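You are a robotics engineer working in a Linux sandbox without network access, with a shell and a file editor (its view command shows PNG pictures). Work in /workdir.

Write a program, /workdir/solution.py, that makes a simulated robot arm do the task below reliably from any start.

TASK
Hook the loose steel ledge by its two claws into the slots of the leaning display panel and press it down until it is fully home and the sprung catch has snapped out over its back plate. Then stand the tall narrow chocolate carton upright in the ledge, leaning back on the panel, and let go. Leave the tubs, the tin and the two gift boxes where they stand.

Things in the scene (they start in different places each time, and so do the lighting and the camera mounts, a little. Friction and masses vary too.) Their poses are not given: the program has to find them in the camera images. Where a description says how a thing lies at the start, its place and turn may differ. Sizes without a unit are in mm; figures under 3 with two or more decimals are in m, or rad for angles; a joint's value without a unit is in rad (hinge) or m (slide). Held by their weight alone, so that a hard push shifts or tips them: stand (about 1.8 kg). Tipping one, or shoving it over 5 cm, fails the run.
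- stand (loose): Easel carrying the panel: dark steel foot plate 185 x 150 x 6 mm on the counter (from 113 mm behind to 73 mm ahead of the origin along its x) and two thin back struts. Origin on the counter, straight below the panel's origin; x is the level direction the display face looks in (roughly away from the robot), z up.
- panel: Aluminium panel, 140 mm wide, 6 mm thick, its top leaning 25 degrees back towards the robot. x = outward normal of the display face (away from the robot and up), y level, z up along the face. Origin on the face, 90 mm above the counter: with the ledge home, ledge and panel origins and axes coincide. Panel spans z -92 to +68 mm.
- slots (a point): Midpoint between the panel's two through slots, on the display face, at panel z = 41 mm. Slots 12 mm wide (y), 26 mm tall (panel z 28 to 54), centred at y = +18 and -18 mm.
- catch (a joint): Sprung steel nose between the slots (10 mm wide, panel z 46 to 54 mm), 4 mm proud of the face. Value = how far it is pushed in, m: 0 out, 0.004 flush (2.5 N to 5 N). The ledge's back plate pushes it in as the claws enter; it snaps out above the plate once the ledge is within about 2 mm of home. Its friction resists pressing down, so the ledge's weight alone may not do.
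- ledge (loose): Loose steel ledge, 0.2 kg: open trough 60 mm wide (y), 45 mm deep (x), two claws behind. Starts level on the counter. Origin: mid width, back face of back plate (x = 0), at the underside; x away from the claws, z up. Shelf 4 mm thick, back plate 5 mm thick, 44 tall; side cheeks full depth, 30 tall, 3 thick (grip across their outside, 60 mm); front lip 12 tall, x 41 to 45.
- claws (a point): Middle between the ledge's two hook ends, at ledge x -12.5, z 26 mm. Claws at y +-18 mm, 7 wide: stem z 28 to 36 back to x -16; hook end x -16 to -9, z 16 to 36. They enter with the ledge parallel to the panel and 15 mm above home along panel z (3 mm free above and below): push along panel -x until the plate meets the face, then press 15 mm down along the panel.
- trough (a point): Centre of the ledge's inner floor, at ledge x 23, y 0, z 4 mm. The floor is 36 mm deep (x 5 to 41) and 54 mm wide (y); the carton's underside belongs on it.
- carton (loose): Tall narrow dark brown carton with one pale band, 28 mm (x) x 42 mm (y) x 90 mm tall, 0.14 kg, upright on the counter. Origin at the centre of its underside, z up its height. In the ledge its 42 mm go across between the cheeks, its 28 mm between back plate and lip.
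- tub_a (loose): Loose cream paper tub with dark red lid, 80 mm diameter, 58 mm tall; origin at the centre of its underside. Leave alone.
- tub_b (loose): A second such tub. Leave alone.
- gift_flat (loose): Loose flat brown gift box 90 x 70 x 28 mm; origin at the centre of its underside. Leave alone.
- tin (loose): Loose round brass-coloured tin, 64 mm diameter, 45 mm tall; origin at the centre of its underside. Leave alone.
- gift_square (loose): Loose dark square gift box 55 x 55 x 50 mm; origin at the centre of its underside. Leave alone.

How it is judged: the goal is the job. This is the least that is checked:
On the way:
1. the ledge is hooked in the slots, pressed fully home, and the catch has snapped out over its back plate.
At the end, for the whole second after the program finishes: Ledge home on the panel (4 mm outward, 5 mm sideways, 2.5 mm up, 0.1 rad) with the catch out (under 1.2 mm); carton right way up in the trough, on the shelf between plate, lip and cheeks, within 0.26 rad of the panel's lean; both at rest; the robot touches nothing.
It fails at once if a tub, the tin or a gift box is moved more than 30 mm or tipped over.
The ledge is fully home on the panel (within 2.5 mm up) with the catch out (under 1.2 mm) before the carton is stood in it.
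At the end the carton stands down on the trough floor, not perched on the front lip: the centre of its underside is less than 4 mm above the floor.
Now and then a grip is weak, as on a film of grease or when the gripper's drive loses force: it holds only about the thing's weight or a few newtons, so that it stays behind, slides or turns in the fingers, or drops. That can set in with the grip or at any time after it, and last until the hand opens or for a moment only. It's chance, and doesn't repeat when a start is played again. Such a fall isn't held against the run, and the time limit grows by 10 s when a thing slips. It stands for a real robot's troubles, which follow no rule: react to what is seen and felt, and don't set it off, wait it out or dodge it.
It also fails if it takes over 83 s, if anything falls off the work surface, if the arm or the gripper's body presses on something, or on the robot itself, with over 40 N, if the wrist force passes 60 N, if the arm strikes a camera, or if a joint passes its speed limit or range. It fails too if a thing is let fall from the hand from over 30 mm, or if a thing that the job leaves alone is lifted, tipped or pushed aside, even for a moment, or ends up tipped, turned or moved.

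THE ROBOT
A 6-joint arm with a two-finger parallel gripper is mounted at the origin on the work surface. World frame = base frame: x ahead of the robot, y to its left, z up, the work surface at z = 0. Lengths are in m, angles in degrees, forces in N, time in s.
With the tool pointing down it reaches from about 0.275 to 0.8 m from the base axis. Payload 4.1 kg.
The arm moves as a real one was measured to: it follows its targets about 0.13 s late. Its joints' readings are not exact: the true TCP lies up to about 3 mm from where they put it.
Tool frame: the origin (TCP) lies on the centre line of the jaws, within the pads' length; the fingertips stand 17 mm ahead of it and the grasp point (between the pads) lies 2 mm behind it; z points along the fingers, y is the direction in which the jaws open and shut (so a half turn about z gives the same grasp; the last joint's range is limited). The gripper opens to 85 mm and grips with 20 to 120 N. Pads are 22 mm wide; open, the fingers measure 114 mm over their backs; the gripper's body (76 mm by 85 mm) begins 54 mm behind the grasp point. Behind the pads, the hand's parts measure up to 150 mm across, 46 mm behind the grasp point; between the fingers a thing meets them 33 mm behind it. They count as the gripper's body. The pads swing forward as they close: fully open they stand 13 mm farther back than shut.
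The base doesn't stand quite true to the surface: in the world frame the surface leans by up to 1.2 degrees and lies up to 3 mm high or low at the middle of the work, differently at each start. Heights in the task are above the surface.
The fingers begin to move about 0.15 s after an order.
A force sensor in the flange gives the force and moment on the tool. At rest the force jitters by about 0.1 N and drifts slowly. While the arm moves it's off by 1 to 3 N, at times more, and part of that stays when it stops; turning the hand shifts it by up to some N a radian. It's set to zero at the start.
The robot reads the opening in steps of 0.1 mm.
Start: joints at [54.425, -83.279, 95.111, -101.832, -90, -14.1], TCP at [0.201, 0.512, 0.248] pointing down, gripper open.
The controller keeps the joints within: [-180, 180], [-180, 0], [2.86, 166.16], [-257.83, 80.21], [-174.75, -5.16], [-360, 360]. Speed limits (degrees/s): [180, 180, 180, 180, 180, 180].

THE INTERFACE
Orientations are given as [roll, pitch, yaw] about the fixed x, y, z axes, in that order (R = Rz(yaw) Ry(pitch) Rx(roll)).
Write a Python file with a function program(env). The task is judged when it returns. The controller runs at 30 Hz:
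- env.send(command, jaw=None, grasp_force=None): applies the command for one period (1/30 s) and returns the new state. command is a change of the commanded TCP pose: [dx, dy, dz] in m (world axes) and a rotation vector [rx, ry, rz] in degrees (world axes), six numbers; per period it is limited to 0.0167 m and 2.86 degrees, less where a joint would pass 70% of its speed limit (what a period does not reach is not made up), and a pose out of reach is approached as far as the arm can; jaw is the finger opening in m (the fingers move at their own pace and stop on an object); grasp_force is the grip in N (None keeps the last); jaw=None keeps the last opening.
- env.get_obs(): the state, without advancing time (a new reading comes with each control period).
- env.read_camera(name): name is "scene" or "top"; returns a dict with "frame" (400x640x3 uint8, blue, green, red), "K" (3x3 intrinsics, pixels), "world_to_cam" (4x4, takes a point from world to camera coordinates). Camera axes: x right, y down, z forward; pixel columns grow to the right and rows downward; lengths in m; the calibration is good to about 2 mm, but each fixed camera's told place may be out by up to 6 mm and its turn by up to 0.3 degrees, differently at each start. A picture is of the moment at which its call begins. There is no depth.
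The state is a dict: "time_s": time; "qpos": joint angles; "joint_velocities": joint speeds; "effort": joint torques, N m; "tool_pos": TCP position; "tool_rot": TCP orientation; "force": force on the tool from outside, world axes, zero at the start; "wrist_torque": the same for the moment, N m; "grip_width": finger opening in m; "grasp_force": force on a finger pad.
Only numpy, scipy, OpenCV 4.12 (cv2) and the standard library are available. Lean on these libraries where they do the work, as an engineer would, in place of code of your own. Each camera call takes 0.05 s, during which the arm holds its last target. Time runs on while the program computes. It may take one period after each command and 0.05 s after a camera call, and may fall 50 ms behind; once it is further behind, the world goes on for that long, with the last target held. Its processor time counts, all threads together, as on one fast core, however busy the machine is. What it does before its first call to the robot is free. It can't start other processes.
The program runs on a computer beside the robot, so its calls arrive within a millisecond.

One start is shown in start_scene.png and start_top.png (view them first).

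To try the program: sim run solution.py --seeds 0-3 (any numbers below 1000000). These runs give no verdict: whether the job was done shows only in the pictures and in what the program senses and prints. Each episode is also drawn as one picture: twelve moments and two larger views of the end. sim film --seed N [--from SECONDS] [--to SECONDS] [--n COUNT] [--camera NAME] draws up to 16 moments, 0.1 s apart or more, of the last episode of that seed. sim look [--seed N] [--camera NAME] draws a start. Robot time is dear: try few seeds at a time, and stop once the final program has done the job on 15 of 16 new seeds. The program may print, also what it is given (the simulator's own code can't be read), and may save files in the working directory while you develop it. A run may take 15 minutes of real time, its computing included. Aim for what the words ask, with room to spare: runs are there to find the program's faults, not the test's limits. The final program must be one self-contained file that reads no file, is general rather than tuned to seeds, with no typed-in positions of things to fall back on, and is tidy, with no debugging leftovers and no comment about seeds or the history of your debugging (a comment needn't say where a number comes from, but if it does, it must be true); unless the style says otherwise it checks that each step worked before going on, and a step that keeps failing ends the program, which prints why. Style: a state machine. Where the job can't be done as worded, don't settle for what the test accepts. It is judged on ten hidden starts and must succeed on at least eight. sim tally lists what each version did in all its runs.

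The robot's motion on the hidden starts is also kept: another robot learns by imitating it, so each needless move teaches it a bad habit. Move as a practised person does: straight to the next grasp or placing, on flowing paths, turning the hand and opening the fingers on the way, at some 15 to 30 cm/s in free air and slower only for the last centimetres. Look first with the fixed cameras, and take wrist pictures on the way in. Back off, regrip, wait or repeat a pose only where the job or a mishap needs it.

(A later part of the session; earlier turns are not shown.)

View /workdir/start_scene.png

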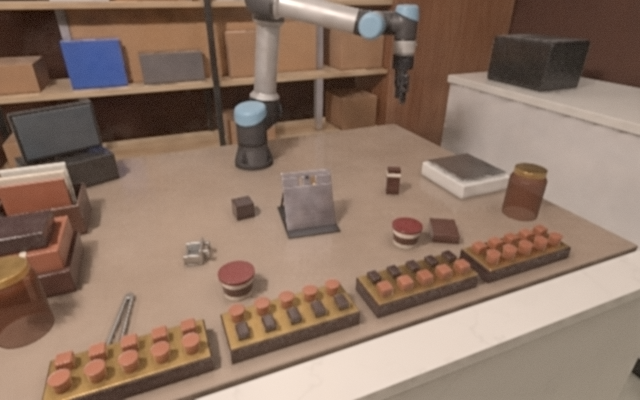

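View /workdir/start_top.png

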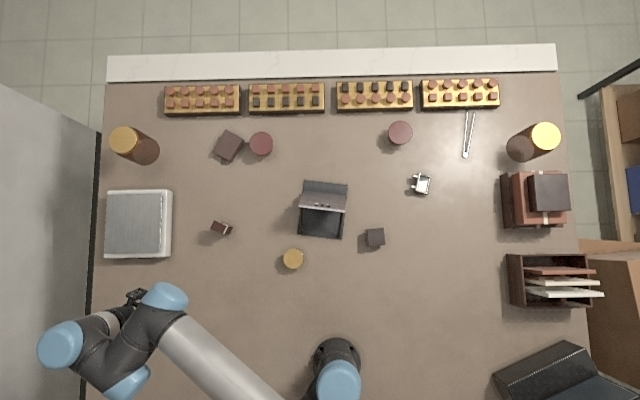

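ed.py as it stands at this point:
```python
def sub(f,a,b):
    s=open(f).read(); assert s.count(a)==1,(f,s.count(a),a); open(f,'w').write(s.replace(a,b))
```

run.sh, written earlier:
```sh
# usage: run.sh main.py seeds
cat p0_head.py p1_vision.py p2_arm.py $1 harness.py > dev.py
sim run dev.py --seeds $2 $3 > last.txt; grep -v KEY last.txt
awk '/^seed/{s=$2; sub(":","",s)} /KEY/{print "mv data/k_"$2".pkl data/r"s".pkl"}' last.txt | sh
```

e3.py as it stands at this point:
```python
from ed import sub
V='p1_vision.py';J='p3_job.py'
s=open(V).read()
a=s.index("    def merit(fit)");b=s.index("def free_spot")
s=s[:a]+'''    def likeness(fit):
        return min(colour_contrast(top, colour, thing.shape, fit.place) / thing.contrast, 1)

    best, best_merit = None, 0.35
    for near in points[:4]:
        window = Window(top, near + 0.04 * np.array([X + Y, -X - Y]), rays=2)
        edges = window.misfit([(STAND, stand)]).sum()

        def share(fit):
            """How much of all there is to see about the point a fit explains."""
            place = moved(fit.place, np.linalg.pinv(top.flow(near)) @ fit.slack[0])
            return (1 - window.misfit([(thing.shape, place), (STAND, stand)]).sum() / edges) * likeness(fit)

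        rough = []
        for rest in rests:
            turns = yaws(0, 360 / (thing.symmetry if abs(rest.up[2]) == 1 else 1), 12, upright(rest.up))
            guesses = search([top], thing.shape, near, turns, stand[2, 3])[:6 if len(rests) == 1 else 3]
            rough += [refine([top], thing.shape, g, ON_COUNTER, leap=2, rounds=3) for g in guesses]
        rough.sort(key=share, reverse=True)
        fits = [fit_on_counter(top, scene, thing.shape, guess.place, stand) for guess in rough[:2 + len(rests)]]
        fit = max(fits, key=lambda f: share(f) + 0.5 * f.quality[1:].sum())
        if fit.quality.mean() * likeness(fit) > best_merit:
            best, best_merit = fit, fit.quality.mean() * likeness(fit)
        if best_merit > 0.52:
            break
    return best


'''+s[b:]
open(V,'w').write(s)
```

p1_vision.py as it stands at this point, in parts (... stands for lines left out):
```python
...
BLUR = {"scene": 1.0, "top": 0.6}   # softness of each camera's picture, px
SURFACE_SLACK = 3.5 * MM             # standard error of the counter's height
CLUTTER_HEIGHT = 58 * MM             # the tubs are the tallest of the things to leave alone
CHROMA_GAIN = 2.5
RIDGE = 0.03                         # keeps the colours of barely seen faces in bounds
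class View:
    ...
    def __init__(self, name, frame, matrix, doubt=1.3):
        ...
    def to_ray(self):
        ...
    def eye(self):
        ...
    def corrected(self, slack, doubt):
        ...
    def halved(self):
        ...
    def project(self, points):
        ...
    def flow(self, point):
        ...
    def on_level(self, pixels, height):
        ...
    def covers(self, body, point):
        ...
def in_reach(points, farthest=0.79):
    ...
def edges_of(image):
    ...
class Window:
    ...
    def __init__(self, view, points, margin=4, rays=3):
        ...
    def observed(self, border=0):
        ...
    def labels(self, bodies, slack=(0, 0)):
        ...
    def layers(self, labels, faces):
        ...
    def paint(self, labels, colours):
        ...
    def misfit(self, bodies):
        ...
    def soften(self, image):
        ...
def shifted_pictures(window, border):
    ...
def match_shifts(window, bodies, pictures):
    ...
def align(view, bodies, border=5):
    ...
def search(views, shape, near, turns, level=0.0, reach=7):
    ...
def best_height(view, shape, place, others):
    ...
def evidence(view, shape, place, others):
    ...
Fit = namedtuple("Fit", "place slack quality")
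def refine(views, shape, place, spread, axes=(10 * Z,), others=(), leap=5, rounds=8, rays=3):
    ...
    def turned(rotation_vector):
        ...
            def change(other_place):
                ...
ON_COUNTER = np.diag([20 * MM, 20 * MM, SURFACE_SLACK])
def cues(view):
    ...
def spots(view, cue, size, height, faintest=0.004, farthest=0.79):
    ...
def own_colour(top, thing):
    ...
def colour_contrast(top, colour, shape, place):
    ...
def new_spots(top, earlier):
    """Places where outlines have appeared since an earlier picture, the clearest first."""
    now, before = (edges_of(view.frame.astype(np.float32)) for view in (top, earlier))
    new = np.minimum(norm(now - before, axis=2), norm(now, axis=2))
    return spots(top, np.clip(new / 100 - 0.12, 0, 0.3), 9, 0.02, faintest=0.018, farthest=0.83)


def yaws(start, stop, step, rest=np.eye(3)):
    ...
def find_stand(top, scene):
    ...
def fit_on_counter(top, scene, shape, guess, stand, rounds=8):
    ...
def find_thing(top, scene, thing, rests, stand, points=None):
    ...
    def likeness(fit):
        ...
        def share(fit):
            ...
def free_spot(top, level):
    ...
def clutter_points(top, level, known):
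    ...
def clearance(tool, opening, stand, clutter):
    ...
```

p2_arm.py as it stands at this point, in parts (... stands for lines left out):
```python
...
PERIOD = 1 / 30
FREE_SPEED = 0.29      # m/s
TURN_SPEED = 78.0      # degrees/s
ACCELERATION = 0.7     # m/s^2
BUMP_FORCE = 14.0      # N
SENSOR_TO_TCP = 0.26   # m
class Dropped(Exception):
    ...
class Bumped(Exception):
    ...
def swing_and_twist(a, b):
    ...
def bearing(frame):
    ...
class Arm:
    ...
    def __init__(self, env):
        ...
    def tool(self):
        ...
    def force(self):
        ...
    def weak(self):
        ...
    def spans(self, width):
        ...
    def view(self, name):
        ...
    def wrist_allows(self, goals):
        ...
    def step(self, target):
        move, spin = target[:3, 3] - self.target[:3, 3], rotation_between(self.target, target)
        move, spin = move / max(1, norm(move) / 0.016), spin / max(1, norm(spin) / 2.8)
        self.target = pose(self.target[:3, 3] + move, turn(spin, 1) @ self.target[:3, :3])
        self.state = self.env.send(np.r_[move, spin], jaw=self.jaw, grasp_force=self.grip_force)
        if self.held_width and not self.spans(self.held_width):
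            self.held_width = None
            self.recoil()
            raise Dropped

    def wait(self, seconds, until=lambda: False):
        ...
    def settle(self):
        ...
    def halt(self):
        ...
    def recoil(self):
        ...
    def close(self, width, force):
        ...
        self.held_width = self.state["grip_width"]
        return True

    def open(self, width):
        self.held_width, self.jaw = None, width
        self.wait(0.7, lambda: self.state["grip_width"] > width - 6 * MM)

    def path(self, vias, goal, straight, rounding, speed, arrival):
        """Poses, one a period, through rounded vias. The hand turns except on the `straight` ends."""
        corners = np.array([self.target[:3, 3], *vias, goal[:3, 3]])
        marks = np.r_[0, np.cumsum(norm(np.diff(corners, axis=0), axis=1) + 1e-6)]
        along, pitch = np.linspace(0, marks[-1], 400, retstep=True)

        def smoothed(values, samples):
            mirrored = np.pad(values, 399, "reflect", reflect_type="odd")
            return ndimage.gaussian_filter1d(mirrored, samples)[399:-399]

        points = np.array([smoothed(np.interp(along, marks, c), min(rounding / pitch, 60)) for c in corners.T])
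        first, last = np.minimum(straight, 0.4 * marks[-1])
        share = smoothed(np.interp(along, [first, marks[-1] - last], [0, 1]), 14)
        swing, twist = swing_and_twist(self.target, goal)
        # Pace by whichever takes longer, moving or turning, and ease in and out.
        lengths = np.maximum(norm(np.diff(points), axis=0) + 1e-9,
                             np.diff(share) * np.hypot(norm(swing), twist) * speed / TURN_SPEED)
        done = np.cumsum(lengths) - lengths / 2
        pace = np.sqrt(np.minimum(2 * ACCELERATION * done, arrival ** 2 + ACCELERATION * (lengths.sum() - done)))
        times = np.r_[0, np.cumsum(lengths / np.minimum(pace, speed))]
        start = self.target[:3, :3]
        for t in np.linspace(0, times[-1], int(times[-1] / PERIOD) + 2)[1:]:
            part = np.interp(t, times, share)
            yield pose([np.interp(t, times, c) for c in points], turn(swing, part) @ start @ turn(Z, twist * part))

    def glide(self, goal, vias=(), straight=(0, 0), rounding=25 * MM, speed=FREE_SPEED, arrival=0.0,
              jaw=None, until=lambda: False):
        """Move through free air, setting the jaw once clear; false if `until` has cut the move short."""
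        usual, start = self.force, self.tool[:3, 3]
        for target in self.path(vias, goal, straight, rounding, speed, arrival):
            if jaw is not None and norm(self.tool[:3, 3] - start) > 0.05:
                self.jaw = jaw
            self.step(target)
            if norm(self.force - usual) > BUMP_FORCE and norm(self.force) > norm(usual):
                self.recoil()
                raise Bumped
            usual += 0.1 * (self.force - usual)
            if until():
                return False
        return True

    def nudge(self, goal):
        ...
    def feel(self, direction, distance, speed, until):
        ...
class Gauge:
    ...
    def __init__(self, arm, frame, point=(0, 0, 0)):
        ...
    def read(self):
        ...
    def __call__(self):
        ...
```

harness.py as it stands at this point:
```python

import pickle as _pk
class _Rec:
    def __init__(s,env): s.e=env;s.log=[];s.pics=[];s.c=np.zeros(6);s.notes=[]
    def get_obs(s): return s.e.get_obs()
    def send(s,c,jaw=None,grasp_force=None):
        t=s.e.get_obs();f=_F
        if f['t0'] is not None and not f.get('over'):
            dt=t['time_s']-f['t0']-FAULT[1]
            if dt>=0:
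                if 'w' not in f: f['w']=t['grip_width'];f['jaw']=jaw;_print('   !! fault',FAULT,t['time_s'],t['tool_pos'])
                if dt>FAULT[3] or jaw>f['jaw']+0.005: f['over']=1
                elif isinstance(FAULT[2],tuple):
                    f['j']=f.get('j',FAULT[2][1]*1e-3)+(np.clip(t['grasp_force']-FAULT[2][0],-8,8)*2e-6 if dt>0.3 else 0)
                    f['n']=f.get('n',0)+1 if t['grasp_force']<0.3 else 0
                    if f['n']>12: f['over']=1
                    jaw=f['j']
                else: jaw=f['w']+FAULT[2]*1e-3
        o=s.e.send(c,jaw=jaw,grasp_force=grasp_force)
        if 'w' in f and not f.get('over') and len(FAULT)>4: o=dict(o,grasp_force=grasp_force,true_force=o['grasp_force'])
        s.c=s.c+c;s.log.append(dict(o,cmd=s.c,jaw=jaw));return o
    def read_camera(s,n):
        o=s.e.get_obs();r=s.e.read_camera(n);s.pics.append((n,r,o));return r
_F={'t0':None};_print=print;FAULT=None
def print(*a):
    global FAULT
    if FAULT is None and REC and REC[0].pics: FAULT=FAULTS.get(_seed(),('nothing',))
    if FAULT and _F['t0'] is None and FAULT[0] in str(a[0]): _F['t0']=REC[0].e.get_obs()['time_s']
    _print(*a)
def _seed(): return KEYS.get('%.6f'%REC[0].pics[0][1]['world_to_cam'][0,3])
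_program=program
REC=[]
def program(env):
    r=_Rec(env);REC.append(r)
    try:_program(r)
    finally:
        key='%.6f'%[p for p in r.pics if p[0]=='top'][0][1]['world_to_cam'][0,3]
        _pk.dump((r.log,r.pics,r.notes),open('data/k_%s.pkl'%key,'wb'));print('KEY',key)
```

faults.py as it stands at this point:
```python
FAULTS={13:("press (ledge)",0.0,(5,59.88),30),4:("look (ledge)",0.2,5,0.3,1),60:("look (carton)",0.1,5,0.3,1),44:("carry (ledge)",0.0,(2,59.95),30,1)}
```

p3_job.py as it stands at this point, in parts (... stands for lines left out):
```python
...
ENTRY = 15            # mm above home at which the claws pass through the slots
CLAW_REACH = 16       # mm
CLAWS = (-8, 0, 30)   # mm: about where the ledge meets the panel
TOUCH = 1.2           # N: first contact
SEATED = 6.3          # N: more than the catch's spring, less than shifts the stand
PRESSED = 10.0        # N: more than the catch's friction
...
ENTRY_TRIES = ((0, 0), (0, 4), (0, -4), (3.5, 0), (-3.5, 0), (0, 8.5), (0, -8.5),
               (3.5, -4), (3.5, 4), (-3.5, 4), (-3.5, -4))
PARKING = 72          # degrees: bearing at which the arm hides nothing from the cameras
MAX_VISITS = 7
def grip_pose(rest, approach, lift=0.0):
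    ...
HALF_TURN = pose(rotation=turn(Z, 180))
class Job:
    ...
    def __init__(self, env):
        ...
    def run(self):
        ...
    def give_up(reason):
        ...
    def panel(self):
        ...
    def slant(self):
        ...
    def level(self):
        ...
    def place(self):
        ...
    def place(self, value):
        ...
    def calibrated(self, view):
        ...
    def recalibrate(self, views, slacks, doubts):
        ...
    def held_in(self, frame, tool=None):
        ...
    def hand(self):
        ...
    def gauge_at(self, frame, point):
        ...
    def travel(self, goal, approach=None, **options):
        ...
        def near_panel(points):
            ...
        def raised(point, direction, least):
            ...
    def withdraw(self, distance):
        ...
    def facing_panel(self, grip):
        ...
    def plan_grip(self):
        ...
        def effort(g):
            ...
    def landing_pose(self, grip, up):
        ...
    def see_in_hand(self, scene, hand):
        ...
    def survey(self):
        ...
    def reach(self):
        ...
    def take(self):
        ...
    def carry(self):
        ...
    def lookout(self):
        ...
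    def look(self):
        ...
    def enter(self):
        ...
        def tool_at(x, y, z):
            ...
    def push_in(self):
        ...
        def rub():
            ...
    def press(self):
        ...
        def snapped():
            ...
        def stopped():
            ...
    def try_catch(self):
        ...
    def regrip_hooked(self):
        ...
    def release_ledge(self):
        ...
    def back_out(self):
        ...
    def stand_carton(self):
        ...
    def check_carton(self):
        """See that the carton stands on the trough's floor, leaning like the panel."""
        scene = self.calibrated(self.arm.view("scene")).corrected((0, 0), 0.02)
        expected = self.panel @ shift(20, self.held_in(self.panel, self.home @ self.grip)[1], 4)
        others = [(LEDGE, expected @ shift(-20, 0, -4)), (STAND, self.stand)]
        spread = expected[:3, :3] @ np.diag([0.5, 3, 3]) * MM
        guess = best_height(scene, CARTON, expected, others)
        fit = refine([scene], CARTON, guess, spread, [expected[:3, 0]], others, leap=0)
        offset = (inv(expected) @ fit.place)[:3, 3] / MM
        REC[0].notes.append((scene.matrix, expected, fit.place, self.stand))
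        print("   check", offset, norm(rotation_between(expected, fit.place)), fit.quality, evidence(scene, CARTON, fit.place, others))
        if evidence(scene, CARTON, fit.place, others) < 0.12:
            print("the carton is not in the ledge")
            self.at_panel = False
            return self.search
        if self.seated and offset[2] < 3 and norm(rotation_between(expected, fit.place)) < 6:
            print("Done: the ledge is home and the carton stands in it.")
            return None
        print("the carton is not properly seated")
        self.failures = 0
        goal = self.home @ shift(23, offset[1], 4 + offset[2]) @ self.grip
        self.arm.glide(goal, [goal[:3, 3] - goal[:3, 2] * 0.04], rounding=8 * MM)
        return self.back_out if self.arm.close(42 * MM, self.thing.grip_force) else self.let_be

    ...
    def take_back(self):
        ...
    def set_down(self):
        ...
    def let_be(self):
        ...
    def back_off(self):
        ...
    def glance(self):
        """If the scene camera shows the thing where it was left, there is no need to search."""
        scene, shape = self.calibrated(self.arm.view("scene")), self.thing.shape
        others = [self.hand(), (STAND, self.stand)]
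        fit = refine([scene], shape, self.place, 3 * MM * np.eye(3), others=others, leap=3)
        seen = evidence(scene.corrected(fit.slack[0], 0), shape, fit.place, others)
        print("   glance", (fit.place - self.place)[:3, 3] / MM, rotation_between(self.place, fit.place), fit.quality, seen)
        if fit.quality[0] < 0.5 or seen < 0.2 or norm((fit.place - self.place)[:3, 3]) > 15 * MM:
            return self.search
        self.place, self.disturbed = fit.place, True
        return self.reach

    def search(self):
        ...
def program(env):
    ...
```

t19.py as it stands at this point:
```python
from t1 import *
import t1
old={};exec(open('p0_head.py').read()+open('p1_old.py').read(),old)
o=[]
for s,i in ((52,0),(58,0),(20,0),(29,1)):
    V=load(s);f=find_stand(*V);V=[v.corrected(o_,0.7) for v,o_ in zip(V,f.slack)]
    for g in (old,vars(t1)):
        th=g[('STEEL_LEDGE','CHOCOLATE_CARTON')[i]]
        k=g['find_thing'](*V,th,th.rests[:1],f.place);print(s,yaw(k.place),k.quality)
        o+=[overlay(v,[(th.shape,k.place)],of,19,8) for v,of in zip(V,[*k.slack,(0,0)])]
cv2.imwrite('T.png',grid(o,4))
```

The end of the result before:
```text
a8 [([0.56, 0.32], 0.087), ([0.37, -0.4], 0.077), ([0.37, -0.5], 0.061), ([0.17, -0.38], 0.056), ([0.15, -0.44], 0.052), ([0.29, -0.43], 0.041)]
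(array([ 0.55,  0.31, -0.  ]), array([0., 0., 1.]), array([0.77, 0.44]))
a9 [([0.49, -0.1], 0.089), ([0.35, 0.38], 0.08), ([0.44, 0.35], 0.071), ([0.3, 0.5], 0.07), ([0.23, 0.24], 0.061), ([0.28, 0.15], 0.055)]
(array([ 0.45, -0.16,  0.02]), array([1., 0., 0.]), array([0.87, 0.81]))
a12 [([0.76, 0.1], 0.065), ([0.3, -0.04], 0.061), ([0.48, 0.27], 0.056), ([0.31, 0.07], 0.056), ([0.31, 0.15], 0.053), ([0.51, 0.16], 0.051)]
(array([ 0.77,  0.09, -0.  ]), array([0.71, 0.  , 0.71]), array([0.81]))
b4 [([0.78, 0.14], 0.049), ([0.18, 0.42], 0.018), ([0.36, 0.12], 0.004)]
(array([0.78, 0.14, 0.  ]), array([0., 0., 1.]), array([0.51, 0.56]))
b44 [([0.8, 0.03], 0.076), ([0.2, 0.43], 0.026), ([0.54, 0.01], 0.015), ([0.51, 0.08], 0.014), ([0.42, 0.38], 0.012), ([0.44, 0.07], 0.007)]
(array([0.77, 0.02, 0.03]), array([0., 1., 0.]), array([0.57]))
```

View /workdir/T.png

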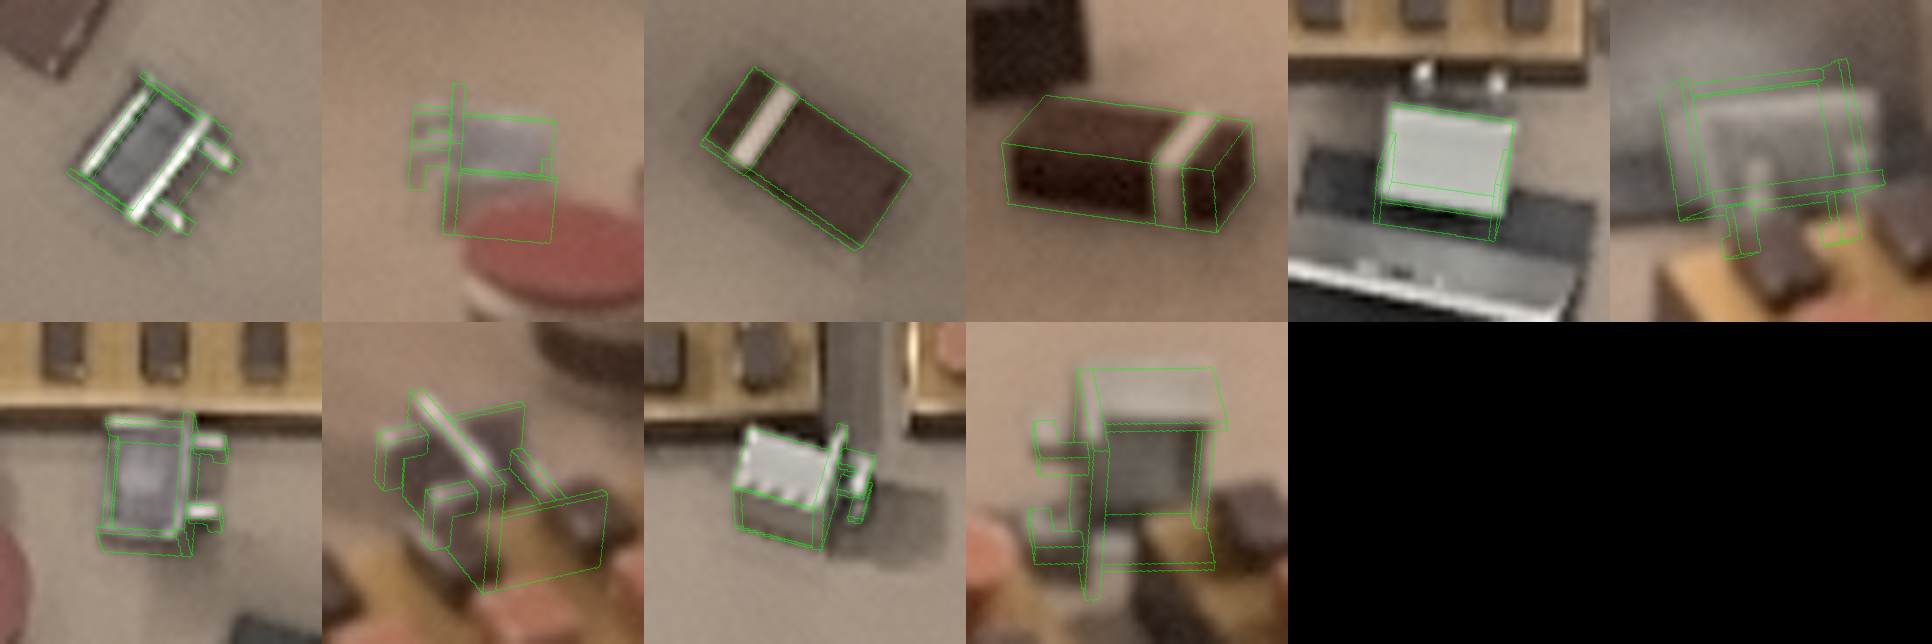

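```bash
cd /workdir; python3 - <<'E'
from ed import sub
J='p3_job.py';V='p1_vision.py';A='p2_arm.py'
sub(V,"faintest=0.018","faintest=0.02")
sub(A,'''            self.recoil()
            raise Dropped
''','''            if self.target[2, 3] < self.tool[2, 3]:
                self.recoil()
            raise Dropped
''')
sub('harness.py',"if f['n']>12:","if f['n']>3:")
E
cat > faults.py <<'E'
FAULTS={4:("look (ledge)",0.2,5,0.3,1),60:("look (carton)",0.1,2,0.2,1),44:("carry (ledge)",0.0,2,0.45,1),47:("carry (carton)",0.0,2,0.4,1)}
E
sh run.sh p3_job.py 4,44,47,60 | grep -vE "printed|hand \[|stand moved|release \[|entry 0 0"
```

```text
seed 4: ran (51.8 s, 1.87 s of it while the program computed)
  peaks (forces smoothed over 0.04 s; joint_speed as a share of its limit): {'wrist_N': 27.97, 'joint_speed': 0.48}
      0.0 s  survey (ledge)
      0.1 s  reach (ledge)
      4.4 s  take (ledge)
      4.8 s  carry (ledge)
      7.1 s  look (ledge)
       in hand: slid 0.3 turned 5.4 q [0.61] [0.77]
      7.2 s  enter (ledge)
       !! fault ('look (ledge)', 0.2, 5, 0.3, 1) 7.3583 [0.64 0.06 0.21]
    the ledge has slipped out of the fingers
      8.0 s  let_be (ledge)
      8.6 s  glance (ledge)
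       glance [-0.95 -0.19  1.44] [ 0.    0.   -0.03] [0.09] 0.06044285180655562
      8.6 s  search (ledge)
       found [ 0.79  0.14 -0.  ] [0. 0. 1.] [0.5  0.56]
     11.7 s  reach (ledge)
    the hand has bumped into something
     15.9 s  back_off (ledge)
     16.9 s  search (ledge)
       found [ 0.79  0.14 -0.  ] [0. 0. 1.] [0.5  0.56]
     20.3 s  reach (ledge)
     25.0 s  take (ledge)
     25.4 s  carry (ledge)
     29.3 s  set_down (ledge)
     31.3 s  glance (ledge)
       glance [-2.14  0.56  3.7 ] [ 0.   0.  -1.3] [0.74] 0.7181492534146903
     31.3 s  reach (ledge)
     34.2 s  take (ledge)
     34.6 s  carry (ledge)
     37.5 s  look (ledge)
       in hand: slid 2.9 turned 4.9 q [0.65] [0.72]
     37.6 s  enter (ledge)
     40.6 s  press (ledge)
       press 14.869226048870514 14.907420397421312 True True
     41.6 s  release_ledge (ledge)
     42.1 s  reach (carton)
     44.0 s  take (carton)
     44.4 s  carry (carton)
     46.3 s  look (carton)
       in hand: slid 1.2 turned 7.7 q [0.82] [0.87]
     46.4 s  stand_carton (carton)
       back [17.32  0.01 21.94] True
       floor [17.92 -0.01  4.91] True
     50.4 s  check_carton (carton)
       check [ 0.   -0.18  0.55] 0.5091639697366637 [0.76] 0.5916651973888647
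    Done: the ledge is home and the carton stands in it.
seed 44: ran (32.45 s, 1.98 s of it while the program computed)
  peaks (forces smoothed over 0.04 s; joint_speed as a share of its limit): {'wrist_N': 13.48, 'joint_speed': 0.44}
      0.0 s  survey (ledge)
      0.1 s  reach (ledge)
      4.5 s  take (ledge)
      4.9 s  carry (ledge)
       !! fault ('carry (ledge)', 0.0, 2, 0.45, 1) 4.8667 [ 0.63 -0.28  0.03]
    the grip has gone weak
      5.4 s  take_back (ledge)
    the ledge has slipped out of the fingers
      5.6 s  let_be (ledge)
      6.9 s  glance (ledge)
       glance [-1.65 -3.77  2.01] [ 0.    0.   -0.65] [0.45] 0.40220261316050443
      6.9 s  search (ledge)
       found [ 0.63 -0.3   0.  ] [0. 0. 1.] [0.6  0.47]
      9.6 s  reach (ledge)
     14.4 s  take (ledge)
     14.8 s  carry (ledge)
     16.9 s  look (ledge)
       in hand: slid 2.0 turned 1.6 q [0.63] [0.63]
     17.0 s  enter (ledge)
     20.5 s  press (ledge)
       press 14.992403410549905 13.923796716931552 True True
     21.4 s  release_ledge (ledge)
     21.9 s  reach (carton)
     24.2 s  take (carton)
     24.6 s  carry (carton)
     26.9 s  look (carton)
       in hand: slid -2.8 turned 2.0 q [0.73] [0.75]
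     27.0 s  stand_carton (carton)
       back [14.22 -0.01 22.08] True
       floor [15.09 -0.03  6.98] True
     31.0 s  check_carton (carton)
       check [-0.14 -6.45  2.17] 1.5041323614389555 [0.69] 0.4790064476427893
    Done: the ledge is home and the carton stands in it.
seed 47: ran (28.66 s, 0.62 s of it while the program computed)
  peaks (forces smoothed over 0.04 s; joint_speed as a share of its limit): {'wrist_N': 19.77, 'joint_speed': 0.49}
      0.0 s  survey (ledge)
      0.1 s  reach (ledge)
      4.4 s  take (ledge)
      4.8 s  carry (ledge)
      7.4 s  look (ledge)
       in hand: slid 3.1 turned 4.6 q [0.52] [0.53]
      7.5 s  enter (ledge)
     11.0 s  press (ledge)
       press 14.914560680942158 15.666467096430948 True True
     12.1 s  release_ledge (ledge)
     12.5 s  reach (carton)
     15.7 s  take (carton)
     16.1 s  carry (carton)
       !! fault ('carry (carton)', 0.0, 2, 0.4, 1) 16.05 [0.53 0.19 0.08]
    the grip has gone weak
     16.5 s  take_back (carton)
    the carton has slipped out of the fingers
     16.8 s  let_be (carton)
     18.1 s  glance (carton)
       glance [-0.41 -0.67  0.07] [ 0.    0.   -2.65] [0.84] 0.821735730900505
     18.1 s  reach (carton)
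     19.7 s  take (carton)
     20.0 s  carry (carton)
     23.2 s  look (carton)
       in hand: slid -2.3 turned 2.1 q [0.86] [0.87]
     23.2 s  stand_carton (carton)
       back [20.18  0.06 22.01] True
       floor [20.85  0.04  1.65] True
     27.2 s  check_carton (carton)
       check [-0.   -0.84 -1.75] 0.30059960939607444 [0.85] 0.5983155048185809
    Done: the ledge is home and the carton stands in it.
seed 60: ran (29.87 s, 0.66 s of it while the program computed)
  peaks (forces smoothed over 0.04 s; joint_speed as a share of its limit): {'wrist_N': 17.5, 'joint_speed': 0.44}
      0.0 s  survey (ledge)
      0.1 s  reach (ledge)
      4.7 s  take (ledge)
      5.1 s  carry (ledge)
      8.1 s  look (ledge)
       in hand: slid 0.4 turned 3.5 q [0.5] [0.5]
      8.2 s  enter (ledge)
       side [10.63  0.59 14.89] [1.27 1.83 1.14]
     12.3 s  press (ledge)
       press 14.796892647021664 15.612217827627196 True True
     13.4 s  release_ledge (ledge)
     13.9 s  reach (carton)
     16.8 s  take (carton)
     17.2 s  carry (carton)
     19.9 s  look (carton)
       !! fault ('look (carton)', 0.1, 2, 0.2, 1) 19.975 [ 0.5  -0.15  0.25]
       in hand: slid -1.4 turned 2.6 q [0.65] [0.67]
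     20.0 s  stand_carton (carton)
    the carton has slipped out of the fingers
     20.5 s  let_be (carton)
     22.0 s  check_carton (carton)
       check [-0.    0.23 -2.69] 0.3534245685272319 [0.78] 0.5352282515619795
    the carton is not properly seated
     23.4 s  back_out (carton)
     24.2 s  look (carton)
       in hand: slid 0.1 turned 5.3 q [0.66] [0.68]
     24.3 s  stand_carton (carton)
       back [20.21 -0.01 22.07] True
       floor [20.84 -0.    2.08] True
     28.5 s  check_carton (carton)
       check [-0.01 -0.21 -1.74] 0.661992449947084 [0.8] 0.5372461759061994
    Done: the ledge is home and the carton stands in it.
seed 4 drawn, picture: /workdir/pics/film_125_4.png
seed 44 drawn, picture: /workdir/pics/film_125_44.png
seed 47 drawn, picture: /workdir/pics/film_125_47.png
seed 60 drawn, picture: /workdir/pics/film_125_60.png
4 run
```

```bash
cd /workdir; echo 'FAULTS={}' > faults.py; python3 - <<'E'
from ed import sub
J='p3_job.py';V='p1_vision.py';A='p2_arm.py'
sub(J,"fit.quality[0] < 0.5 or seen < 0.2 or","fit.quality[0] < 0.35 or seen < 0.3 or")
sub(J,"offset[2] < 3 and","offset[2] < 4 and")
sub(A,"rounding, speed, arrival):","rounding, speed):")
sub(A,"np.sqrt(np.minimum(2 * ACCELERATION * done, arrival ** 2 + ACCELERATION * (lengths.sum() - done)))","np.sqrt(ACCELERATION * np.minimum(2 * done, lengths.sum() - done))")
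sub(A,'''speed=FREE_SPEED, arrival=0.0,
              jaw=None, until=lambda: False):''','''speed=FREE_SPEED, jaw=None,
              until=lambda: False):''')
sub(A,"rounding, speed, arrival):","rounding, speed):") if "rounding, speed, arrival):" in open(A).read() else 0
E
grep -n arrival p*.py; cat > build.py <<'E'
import re
parts=[open(f).read().rstrip('\n') for f in ('p0_head.py','p1_vision.py','p2_arm.py','p3_job.py')]
s='\n\n\n'.join(parts)+'\n'
s=''.join(l for l in s.splitlines(True) if not re.match(r'\s*(print\(f?"   |REC\[0\]|np\.set_printoptions)',l))
open('solution.py','w').write(s)
E
python3 build.py; python3 -m pyflakes solution.py; awk 'length>120{print FILENAME":"FNR": "length}' solution.py; wc -l solution.py; sed -n '/^# -* the job/,$p' solution.py
```

```text
p2_arm.py:121:    def path(self, vias, goal, straight, rounding, speed, arrival):
p2_arm.py:139:        pace = np.sqrt(np.minimum(2 * ACCELERATION * done, arrival ** 2 + ACCELERATION * (lengths.sum() - done)))
p2_arm.py:146:    def glide(self, goal, vias=(), straight=(0, 0), rounding=25 * MM, speed=FREE_SPEED, arrival=0.0,
p2_arm.py:150:        for target in self.path(vias, goal, straight, rounding, speed, arrival):
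solution.py:159: 122
1371 solution.py
# ---------------------------------------------------------------- the job

ENTRY = 15            # mm above home at which the claws pass through the slots
CLAW_REACH = 16       # mm
CLAWS = (-8, 0, 30)   # mm: about where the ledge meets the panel
TOUCH = 1.2           # N: first contact
SEATED = 6.3          # N: more than the catch's spring, less than shifts the stand
PRESSED = 10.0        # N: more than the catch's friction
# Where the claws try for the slots, (y, z) in mm from where the camera puts them.
ENTRY_TRIES = ((0, 0), (0, 4), (0, -4), (3.5, 0), (-3.5, 0), (0, 8.5), (0, -8.5),
               (3.5, -4), (3.5, 4), (-3.5, 4), (-3.5, -4))
PARKING = 72          # degrees: bearing at which the arm hides nothing from the cameras
MAX_VISITS = 7


def grip_pose(rest, approach, lift=0.0):
    """Tool pose in a thing's frame for a rest's grip, the fingers pointing along `approach`."""
    axes = np.column_stack([np.cross(rest.across, approach), rest.across, approach])
    return pose(np.array(rest.point) * MM + rest.up * lift, axes)


HALF_TURN = pose(rotation=turn(Z, 180))


class Job:
    """The state machine. Each state does one step, checks it and returns the next state."""

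    def __init__(self, env):
        self.arm = Arm(env)
        self.thing = STEEL_LEDGE     # the thing being worked on
        self.places = {}             # where each thing was last seen or left, by name
        self.first_views = None
        self.calibration = None      # (slack, doubt) of each camera, by name
        self.stand = None
        self.clutter = None          # outlines of the things to leave alone
        self.grip = None             # tool pose in the frame of the thing in the hand
        self.rest = None             # how the thing lay when it was gripped
        self.opening = None          # jaw opening around it
        self.landing = None          # where to set it down, if it is not going to the panel
        self.home = None             # pose of the ledge when it is home, as felt
        self.gauge = None
        self.failures = 0            # fit-ups that have failed with the present grip
        self.at_panel = False        # whether the thing, if lost now, may stay on the panel
        self.seated = False          # whether the carton was felt to reach the trough's floor
        self.hemmed_in = False       # whether the usual grip on it was blocked
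        self.disturbed = False       # whether the thing was found again after a mishap

    def run(self):
        state, visits = self.survey, Counter()
        while state:
            step = f"{state.__name__} ({self.thing.name})"
            visits[step] += 1
            if visits[step] > MAX_VISITS:
                return self.give_up(f"step {step} keeps failing")
            print(f"{self.arm.state['time_s']:5.1f} s  {step}")
            try:
                state = state()
            except Dropped:
                print(f"the {self.thing.name} has slipped out of the fingers")
                state = self.let_be
            except Bumped:
                print("the hand has bumped into something")
                state = self.back_off
        return None

    @staticmethod
    def give_up(reason):
        print(f"Stopped: {reason}.")

    # ------------------------------------------------------------ helpers

    @property
    def panel(self):
        return self.stand @ STAND_TO_PANEL

    @property
    def slant(self):
        """How far the scene camera's line of sight runs sideways for each mm out of the panel."""
        eye = apply(inv(self.panel), self.first_views[1].eye)
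        return eye[1] / eye[0]

    @property
    def level(self):
        return self.stand[2, 3]

    @property
    def place(self):
        return self.places[self.thing.name]

    @place.setter
    def place(self, value):
        self.places[self.thing.name] = value

    def calibrated(self, view):
        return view.corrected(*self.calibration[view.name])

    def recalibrate(self, views, slacks, doubts):
        for view, slack, doubt in zip(views, slacks, doubts):
            self.calibration[view.name] = (self.calibration[view.name][0] + slack, doubt)

    def held_in(self, frame, tool=None):
        """Position, in mm in `frame`, of the thing in the hand."""
        return (inv(frame) @ (self.arm.tool if tool is None else tool) @ inv(self.grip))[:3, 3] / MM

    def hand(self):
        return hand_shape(self.arm.state["grip_width"] + MM), self.arm.tool

    def gauge_at(self, frame, point):
        """A fresh gauge for contacts at a point (mm) of the thing in the hand."""
        return Gauge(self.arm, frame, apply(inv(self.grip), np.array(point) * MM))

    def travel(self, goal, approach=None, **options):
        """Rise, cross above the clutter and the panel, and come in to `goal` along `approach`."""
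        arm = self.arm
        if arm.held_width:
            overhang = norm(apply(inv(self.grip), self.thing.shape.corners), axis=1).max() - 5 * MM
            away = Z
        else:
            overhang, away = 15 * MM, -arm.target[:3, 2]
        low, high = self.level + overhang + 0.095, self.level + overhang + 0.175
        summit = apply(self.panel, (0, 0, 68 * MM))

        def near_panel(points):
            return norm(points[..., :2] - summit[:2], axis=-1) < 0.15

        def raised(point, direction, least):
            return point + direction * max(((high if near_panel(point) else low) - point[2]) / direction[2], least)

        start, end = arm.target[:3, 3], goal[:3, 3]
        first = raised(start, away, 0.09 if start[2] < low else 0)
        last = end + Z * max(high - end[2], 0) if approach is None else raised(end, -approach, 0.1)
        line = np.linspace(first, last, 40)
        crossing = line[near_panel(line)]
        over = [np.r_[p[:2], max(p[2], high)] for p in (*crossing[:1], *crossing[-1:])]
        straight = [min(norm(a - b), 0.07) for a, b in ((first, start), (last, end))]
        return arm.glide(goal, [first, *over, last], (straight[0], straight[1] if approach is not None else 0),
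                         **options)

    def withdraw(self, distance):
        self.arm.glide(moved(self.arm.target, -self.arm.target[:3, 2] * distance))
        self.arm.settle()

    def facing_panel(self, grip):
        """The grip, with a symmetric thing's frame chosen so that the hand suits the panel best."""
        if self.thing.symmetry == 1:
            return grip
        options = [g for g in (grip, HALF_TURN @ grip) if g[0, 2] < 0.1]
        pick = self.place @ grip
        return min(options, key=lambda g: abs(swing_and_twist(pick, self.panel @ g)[1]))

    def plan_grip(self):
        """Choose the grip that keeps clearest of the neighbours, and what follows it; false if none is clear."""
        thing, place = self.thing, self.place
        rest = max(thing.rests, key=lambda r: place[2, :3] @ r.up)
        rest = self.rest = BY_THE_PLATE if self.hemmed_in and rest is STEEL_LEDGE.rests[0] else rest
        wide, narrow = (rest.width + 22) * MM, (rest.width + 15) * MM
        on_foot = self.first_views[0].covers((STAND, self.stand), apply(place, thing.shape.centre))
        if rest is thing.rests[0] and not on_foot:
            options = [(grip_pose(rest, turn(Y, tilt) @ -Z, lift), opening, None) for tilt in thing.tilts
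                       for lift, opening in ((0, wide), (4 * MM, narrow))]
        else:
            # Turn it up if there is room to lean the hand; if not, first move it into the open.
            options = [(grip_pose(rest, -rest.up), opening, rest.up) for opening in (wide, narrow)]
            if not (on_foot or self.hemmed_in) and 0.36 < norm(place[:2, 3]) < 0.66:
                options.insert(0, (grip_pose(rest, -unit(rest.up + rest.then)), wide, rest.then))
        gaps = []
        for grip, opening, _ in options:
            gaps.append(clearance(place @ grip, opening, self.stand, self.clutter))
            if gaps[-1] > 12 * MM:
                break
        grip, self.opening, up = options[np.argmax(gaps)]
        self.landing = None if up is None else self.landing_pose(grip, up)

        def effort(g):
            pick = place @ g
            then = self.panel @ self.facing_panel(g) if up is None else self.landing @ g
            return not self.arm.wrist_allows([pick, then]), abs(swing_and_twist(self.arm.target, pick)[1])

        self.grip = min((grip, grip @ HALF_TURN), key=effort)
        return max(gaps) > 0

    def landing_pose(self, grip, up):
        """A pose in the open with the thing's `up` upwards and the hand leaning towards the base."""
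        spot = free_spot(self.first_views[0], self.level)
        rotation = upright(up)
        fingers = rotation @ grip[:3, 2]
        if norm(fingers[:2]) < 0.1:
            rotation = upright(self.place[:3, :3] @ up) @ self.place[:3, :3]
        else:
            rotation = turn(Z, np.degrees(np.arctan2(spot[1], spot[0]) - np.arctan2(fingers[1], fingers[0]))) @ rotation
        place = pose(spot - rotation @ self.thing.shape.centre, rotation)
        return moved(place, Z * (self.level - apply(place, self.thing.shape.corners)[:, 2].min()))

    def see_in_hand(self, scene, hand):
        """Update the grip from a picture; false if the thing has turned or slid too far in it."""
        expected = hand[1] @ inv(self.grip)
        spread = expected[:3, :3] @ np.diag([1, 0.05, 2]) * MM
        options = dict(others=[hand], leap=0, rounds=5)
        guess = best_height(scene, self.thing.shape, expected, [hand])
        fit = refine([scene], self.thing.shape, guess, spread, (), **options)
        loose = refine([scene], self.thing.shape, fit.place, 3 * spread, [4 * expected[:3, 1]], **options)
        slid = (inv(expected) @ fit.place)[2, 3]
        turned = norm(rotation_between(expected, loose.place))
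        if abs(slid) > 11 * MM or loose.quality[0] < 0.2 or (turned > 12 and loose.quality[0] > fit.quality[0] + 0.1):
            return False
        self.grip = inv(fit.place) @ hand[1]
        return True

    # ------------------------------------------------------------ states: looking and picking

    def survey(self):
        """Find the stand, the ledge and the carton."""
        views = self.first_views = [self.arm.view("top"), self.arm.view("scene")]
        fit = find_stand(*views)
        if fit is None:
            print("the stand was not found")
            return self.survey
        self.stand = fit.place
        self.calibration = {v.name: (slack, 0.7) for v, slack in zip(views, fit.slack)}
        top, scene = map(self.calibrated, views)
        for thing in (STEEL_LEDGE, CHOCOLATE_CARTON):
            fit = find_thing(top, scene, thing, thing.rests[:1], self.stand)
            if fit is None:
                print(f"the {thing.name} was not found")
                return self.survey
            self.places[thing.name] = fit.place
        known = [(STAND, self.stand), (LEDGE, self.places["ledge"]), (CARTON, self.places["carton"])]
        self.clutter = KDTree(clutter_points(top, self.level, known))
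        return self.reach

    def reach(self):
        """Put the open fingers around the thing; by feel at the end if it has been disturbed."""
        if not self.plan_grip():
            return self.give_up(f"the stand is in the way of every grip on the {self.thing.name}")
        arm, goal = self.arm, self.place @ self.grip
        approach, last = goal[:3, 2], 25 * MM if self.disturbed else 0
        goal = moved(goal, -approach * last)
        if norm(goal[:2, 3] - arm.target[:2, 3]) < 0.08 and norm(rotation_between(arm.target, goal)) < 20:
            arm.open(self.opening)
            arm.glide(goal)
        else:
            self.travel(goal, approach, jaw=self.opening)
        if self.disturbed:
            usual = arm.force
            if arm.feel(approach, last, 0.04, lambda: (usual - arm.force) @ approach > SEATED) is not None:
                raise Bumped
        self.hemmed_in = False
        return self.take

    def take(self):
        self.failures = 0
        if self.arm.close(self.rest.width * MM, self.thing.grip_force):
            return self.carry
        print("no firm grip")
        if not self.arm.spans(self.rest.width * MM):
            return self.let_be
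        self.arm.open(self.opening)
        return self.take

    def carry(self):
        """Bring the thing to where the scene camera sees it above the panel, or to its landing place."""
        arm = self.arm
        pick, grip = arm.target, self.grip

        if self.landing is not None:
            arrived = self.travel(moved(self.landing @ grip, 15 * MM * Z), -Z, until=lambda: arm.weak)
        else:
            self.grip = self.facing_panel(grip)
            arrived = self.travel(self.lookout(), until=lambda: arm.weak)
        if arrived:
            return self.look if self.landing is None else self.set_down
        print("the grip has gone weak")
        self.grip = grip
        if arm.tool[2, 3] > pick[2, 3] + 15 * MM:
            return self.take_back
        arm.halt()
        gauge = Gauge(arm, np.eye(4))
        arm.feel(-Z, arm.target[2, 3] - pick[2, 3], 0.03, lambda: gauge()[2] > PRESSED)
        arm.open(self.opening)
        arm.glide(pick)
        return self.take

    def lookout(self):
        """Tool pose, on the way in, at which the scene camera has a clear background behind the thing."""
        if self.thing is CHOCOLATE_CARTON:
            return self.home @ shift(50, 0, 76) @ self.grip
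        above = self.panel @ shift(38, 0, 84) @ self.grip
        fingers = apply(above, [(0, 35 * MM * s, -20 * MM) for s in SIDES])
        if not any(self.first_views[1].covers((ROBOT_BASE, np.eye(4)), finger) for finger in fingers):
            return above
        side = np.sign((inv(self.panel) @ self.place)[1, 3])
        return self.panel @ shift(45, 118 * side + 60 * self.slant, 35) @ self.grip

    def look(self):
        """Measure how the thing sits in the hand; with the ledge, also tie the camera to the arm."""
        self.at_panel = False
        self.arm.settle()
        raw = self.arm.view("scene")
        if self.thing is STEEL_LEDGE:
            shape, tool = self.hand()
            fit = refine([self.calibrated(raw).corrected((0, 0), 3.0)], shape, tool, np.eye(3) * 1e-5, (),
                         others=[(LEDGE, tool @ inv(self.grip))], rounds=5, rays=2)
            self.recalibrate([raw], fit.slack, [0.3])
        scene = self.calibrated(raw).corrected((0, 0), 0.02)
        if self.arm.weak or self.failures > 1 or not self.see_in_hand(scene, self.hand()):
            print(f"the {self.thing.name} needs a fresh grip")
            return self.take_back
        if self.thing is CHOCOLATE_CARTON:
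            return self.stand_carton
        # Once the stand has been touched, the first picture from above is out of date.
        top = self.calibrated(self.first_views[0]).corrected((0, 0), 1.2)
        views = [top, scene] if self.home is None else [scene]
        spread = ON_COUNTER if self.home is None else np.diag([5, 5, 1]) * MM
        fit = refine(views, STAND, self.stand, spread, (0.2 * X, 0.2 * Y, 2 * Z), rounds=4, rays=2)
        if fit.quality[-1] < 0.3:
            return self.give_up("the stand is no longer where it was")
        self.stand = fit.place
        self.recalibrate(views[:-1], fit.slack, [0.7])
        return self.enter

    # ------------------------------------------------------------ states: the ledge

    def enter(self):
        """Pass the claws through the slots and push until the back plate meets the face."""
        arm, panel, slant = self.arm, self.panel, self.slant

        def tool_at(x, y, z):
            return panel @ shift(x, y, z) @ self.grip

        # The picture fixes the slots' line of sight better than their depth, so close in along it.
        arm.glide(tool_at(CLAW_REACH + 11, 11 * slant, ENTRY), [tool_at(39, 19 * slant, ENTRY + 4)[:3, 3]],
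                  rounding=7 * MM)
        arm.wait(2 * PERIOD)
        force = self.gauge = self.gauge_at(panel, CLAWS)
        self.home, self.at_panel = panel, True
        arm.feel(-panel[:3, 0] - slant * panel[:3, 1], 12 * MM, 0.02, lambda: norm(force()[:2]) > TOUCH)
        face = None
        for y, z in ENTRY_TRIES:
            if face is not None:
                aim = tool_at(face + 2, (face - CLAW_REACH) * slant + y, ENTRY + z)
                arm.glide(aim, [tool_at(face + 3, *self.held_in(panel)[1:])[:3, 3]], rounding=MM / 2)
            if not self.push_in() or arm.weak:
                break
            # Ease off a little: the sprung catch follows the plate, the bare face does not follow the claws.
            seat = self.held_in(panel)
            arm.nudge(tool_at(seat[0] + 0.9, *seat[1:]))
            if force()[0] > 2:
                self.home = panel @ shift(*seat[:2])
                return self.press
            face = seat[0]
        print("the claws have not gone in")
        return self.back_out

    def push_in(self):
        """Push towards the face, yielding to the slots' edges; true once something stops the ledge."""
        arm, force, axes = self.arm, self.gauge, self.panel[:3, :3]

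        def rub():
            """Direction in which a slot's edge pushes, beyond what friction on the face explains."""
            x, y, z = force()
            return np.sign([0, y, z]) * [0, abs(y) > TOUCH + 0.3 * abs(x), abs(z) > 2.5 + 0.7 * abs(x)]

        for _ in range(8):
            if rub().any():
                arm.nudge(moved(arm.target, axes @ rub() * 1.5 * MM))
            elif force()[0] < TOUCH:
                distance = (self.held_in(self.panel)[0] + 12) * MM
                if arm.feel(-axes[:, 0], distance, 0.02, lambda: force()[0] > TOUCH or rub().any()) is None:
                    return False
            elif arm.feel(-axes[:, 0], 7 * MM, 0.009, lambda: force()[0] > SEATED or rub().any()) is None:
                return False
            elif not rub().any():
                return True
        return False

    def press(self):
        """Slide the ledge down to its stop, feeling for the catch to stop pushing on the plate."""
        arm, force, home = self.arm, self.gauge, self.home
        outward, up = home[:3, 0], home[:3, 2]
        top = self.held_in(home)[2]
        pushes = []

        def snapped():
            return len(pushes) > 8 and np.median(pushes) > 2 and np.mean(pushes[-2:]) < np.median(pushes) - 2

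        def stopped():
            pushes.append(force()[0])
            return force()[2] > PRESSED

        stop = arm.feel(-up, 10 * MM, 0.025, stopped)
        if stop is None:
            stop = arm.feel(-up, 12 * MM, 0.011, stopped)
        travel = top - self.held_in(home, stop)[2]
        if stop is not None and travel > 10 and snapped():
            return self.release_ledge
        if stop is not None and travel > 10:
            return self.try_catch
        # Hooks that are behind the panel resist a pull.
        force = self.gauge_at(home, CLAWS)
        if travel > 5 and arm.feel(outward, 5 * MM, 0.01, lambda: force()[0] < -2) is not None:
            print("the ledge is hooked but its stop was not felt")
            arm.open(self.opening)
            return self.regrip_hooked
        arm.feel(up, (travel + 0.5) * MM, 0.02, lambda: force()[2] < -PRESSED)
        return self.back_out

    def try_catch(self):
        """The snap was not felt: see whether the catch holds the ledge down, and unhook it if not."""
        arm, force, up = self.arm, self.gauge, self.home[:3, 2]
        if arm.feel(up, 5.5 * MM, 0.008, lambda: force()[2] < -PRESSED) is not None:
            arm.feel(-up, 6 * MM, 0.008, lambda: force()[2] > PRESSED)
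            return self.release_ledge
        print("the catch does not hold the ledge")
        if arm.feel(up, 10 * MM, 0.015, lambda: force()[2] < -PRESSED) is not None:
            arm.nudge(moved(arm.target, -up * 3 * MM))
        self.failures += 1
        return self.back_out

    def regrip_hooked(self):
        """Take a fresh grip on the ledge where it hangs, and press it down again."""
        arm = self.arm
        goal = self.home @ shift(1, 0, 4) @ self.grip
        arm.glide(goal, [goal[:3, 3] - goal[:3, 2] * min(norm(goal[:3, 3] - arm.target[:3, 3]) / 2, 0.03)], speed=0.06)
        arm.settle()
        force = self.gauge = self.gauge_at(self.home, CLAWS)
        if not arm.close(60 * MM, self.thing.grip_force):
            self.at_panel = False
            return self.let_be
        if arm.feel(-self.home[:3, 2], 20 * MM, 0.011, lambda: force()[2] > PRESSED) is None:
            arm.open(self.opening)
            return self.regrip_hooked
        return self.try_catch

    def release_ledge(self):
        """Let go with the plate flush and no load on it, or the ledge would tip out on its hooks' play."""
        stop = self.held_in(self.home)[2]
        self.arm.nudge(self.home @ shift(0.2, 0, stop + 0.9) @ self.grip)
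        self.arm.open(75 * MM)
        # The depth that was felt and the depth that was seen are about equally good.
        self.home = self.home @ shift(x=(inv(self.home) @ self.panel)[0, 3] / MM / 2)
        self.thing, self.at_panel, self.disturbed = CHOCOLATE_CARTON, False, False
        top, scene = map(self.calibrated, self.first_views)
        self.place = fit_on_counter(top, scene, CARTON, self.place, self.stand, rounds=3).place
        return self.reach

    def back_out(self):
        """Draw the thing away from the panel and go back to where the camera can measure it."""
        arm, frame = self.arm, self.home
        self.failures += 1
        if self.thing is STEEL_LEDGE:
            force = self.gauge_at(frame, CLAWS)
            distance = (CLAW_REACH + 10 - self.held_in(frame)[0]) * MM
            if arm.feel(frame[:3, 0], distance, 0.02, lambda: force()[0] < -2 * SEATED) is not None:
                print("the ledge hangs on its hooks")
                arm.open(self.opening)
                return self.regrip_hooked
            via = moved(arm.target, frame[:3, 0] * 12 * MM)
        else:
            via = moved(arm.target, frame[:3, 2] * 30 * MM)
        arm.glide(self.lookout(), [via[:3, 3]], rounding=6 * MM)
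        return self.look

    # ------------------------------------------------------------ states: the carton

    def stand_carton(self):
        """Bring the carton's back against the plate, above the lip, and slide it down to the floor."""
        arm, home = self.arm, self.home
        outward, up = home[:3, 0], home[:3, 2]
        self.at_panel, self.seated = True, False
        arm.glide(home @ shift(31, 0, 22) @ self.grip, [(home @ shift(46, 0, 32) @ self.grip)[:3, 3]], rounding=8 * MM)
        arm.wait(2 * PERIOD)
        force = self.gauge_at(home, (-14, 0, 10))
        back = arm.feel(-outward, 29 * MM, 0.02, lambda: force()[0] > 2.5)
        if back is None:
            print("the back plate was not felt")
            return self.back_out
        arm.step(moved(arm.target, outward * 0.7 * MM))
        floor = arm.feel(-up, 12 * MM, 0.035, lambda: force()[2] > 3.5)
        if floor is None:
            floor = arm.feel(-up, 13 * MM, 0.013, lambda: force()[2] > 3.5)
        if self.held_in(home, floor)[2] > 8.5:
            print("the carton has stopped short of the floor")
            arm.nudge(moved(arm.target, up * 2 * MM))
            return self.back_out
        # As with the ledge, let go without load and with the plate pushed flush.
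        arm.nudge(home @ shift(self.held_in(home, back)[0], 0, self.held_in(home)[2] + 0.5) @ self.grip)
        self.seated = floor is not None
        arm.open(self.opening)
        self.withdraw(0.06)
        return self.check_carton

    def check_carton(self):
        """See that the carton stands on the trough's floor, leaning like the panel."""
        scene = self.calibrated(self.arm.view("scene")).corrected((0, 0), 0.02)
        expected = self.panel @ shift(20, self.held_in(self.panel, self.home @ self.grip)[1], 4)
        others = [(LEDGE, expected @ shift(-20, 0, -4)), (STAND, self.stand)]
        spread = expected[:3, :3] @ np.diag([0.5, 3, 3]) * MM
        guess = best_height(scene, CARTON, expected, others)
        fit = refine([scene], CARTON, guess, spread, [expected[:3, 0]], others, leap=0)
        offset = (inv(expected) @ fit.place)[:3, 3] / MM
        if evidence(scene, CARTON, fit.place, others) < 0.12:
            print("the carton is not in the ledge")
            self.at_panel = False
            return self.search
        if self.seated and offset[2] < 4 and norm(rotation_between(expected, fit.place)) < 6:
            print("Done: the ledge is home and the carton stands in it.")
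            return None
        print("the carton is not properly seated")
        self.failures = 0
        goal = self.home @ shift(23, offset[1], 4 + offset[2]) @ self.grip
        self.arm.glide(goal, [goal[:3, 3] - goal[:3, 2] * 0.04], rounding=8 * MM)
        return self.back_out if self.arm.close(42 * MM, self.thing.grip_force) else self.let_be

    # ------------------------------------------------------------ states: mishaps

    def take_back(self):
        """Carry the thing back to where it was picked up."""
        options = [self.place, self.place @ HALF_TURN][:self.thing.symmetry]
        self.landing = min(options, key=lambda p: norm(rotation_between(self.arm.target, p @ self.grip)))
        goal = moved(self.landing @ self.grip, 25 * MM * Z)
        if norm(goal[:2, 3] - self.arm.target[:2, 3]) < 0.02:
            self.arm.glide(goal)
        else:
            self.travel(goal, -Z)
        return self.set_down

    def set_down(self):
        """Lower the thing until the counter bears it, and let go."""
        arm = self.arm
        arm.wait(3 * PERIOD)
        force = Gauge(arm, np.eye(4))
        height = self.held_in(pose(self.landing[:3, 3]))[2] * MM
        arm.feel(-Z, height + 8 * MM, 0.018, lambda: force()[2] > 3.5)
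        self.place = self.landing
        arm.open(self.opening)
        self.withdraw(0.06)
        return self.glance

    def let_be(self):
        """Open the empty hand and get it clear of whatever it has lost."""
        arm = self.arm
        arm.settle()
        arm.open(self.opening)
        if self.at_panel and self.thing is STEEL_LEDGE:
            return self.regrip_hooked
        if self.at_panel or arm.tool[2, 3] < self.level + 0.16:
            self.withdraw(0.05)
        return self.check_carton if self.at_panel else self.glance

    def back_off(self):
        arm = self.arm
        arm.wait(0.2)
        arm.settle()
        if not arm.held_width:
            self.hemmed_in = not self.hemmed_in
            self.withdraw(0.05)
            return self.search
        arm.glide(moved(arm.target, 0.03 * Z))
        return self.take_back

    def glance(self):
        """If the scene camera shows the thing where it was left, there is no need to search."""
        scene, shape = self.calibrated(self.arm.view("scene")), self.thing.shape
        others = [self.hand(), (STAND, self.stand)]
        fit = refine([scene], shape, self.place, 3 * MM * np.eye(3), others=others, leap=3)
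        seen = evidence(scene.corrected(fit.slack[0], 0), shape, fit.place, others)
        if fit.quality[0] < 0.35 or seen < 0.3 or norm((fit.place - self.place)[:3, 3]) > 15 * MM:
            return self.search
        self.place, self.disturbed = fit.place, True
        return self.reach

    def search(self):
        """Swing the arm out of the cameras' way and look for the thing, however it lies."""
        arm, lost = self.arm, self.arm.target
        aside = np.copysign(PARKING, bearing(lost))
        rotation = turn(Z, aside - bearing(lost)) @ upright(-lost[:3, 2]) @ lost[:3, :3]
        self.travel(pose(turn(Z, aside) @ (0.48, 0, 0.25), rotation))
        arm.settle()
        top, scene = self.calibrated(arm.view("top")), self.calibrated(arm.view("scene"))
        points = [p for p in new_spots(top, self.first_views[0]) if abs(bearing(pose(p))) < PARKING - 22]
        points = [*points[:3], apply(self.place, self.thing.shape.centre)]
        fit = find_thing(top, scene, self.thing, self.thing.rests, self.stand, points)
        if fit is None:
            print(f"the {self.thing.name} was not found")
            return self.search
        self.place, self.disturbed = fit.place, True
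        return self.reach


def program(env):
    Job(env).run()
Traceback (most recent call last):
  File "<stdin>", line 5, in <module>
  File "/workdir/ed.py", line 2, in sub
    s=open(f).read(); assert s.count(a)==1,(f,s.count(a),a); open(f,'w').write(s.replace(a,b))
                             ^^^^^^^^^^^^^
AssertionError: ('p2_arm.py', 2, 'rounding, speed, arrival):')
```

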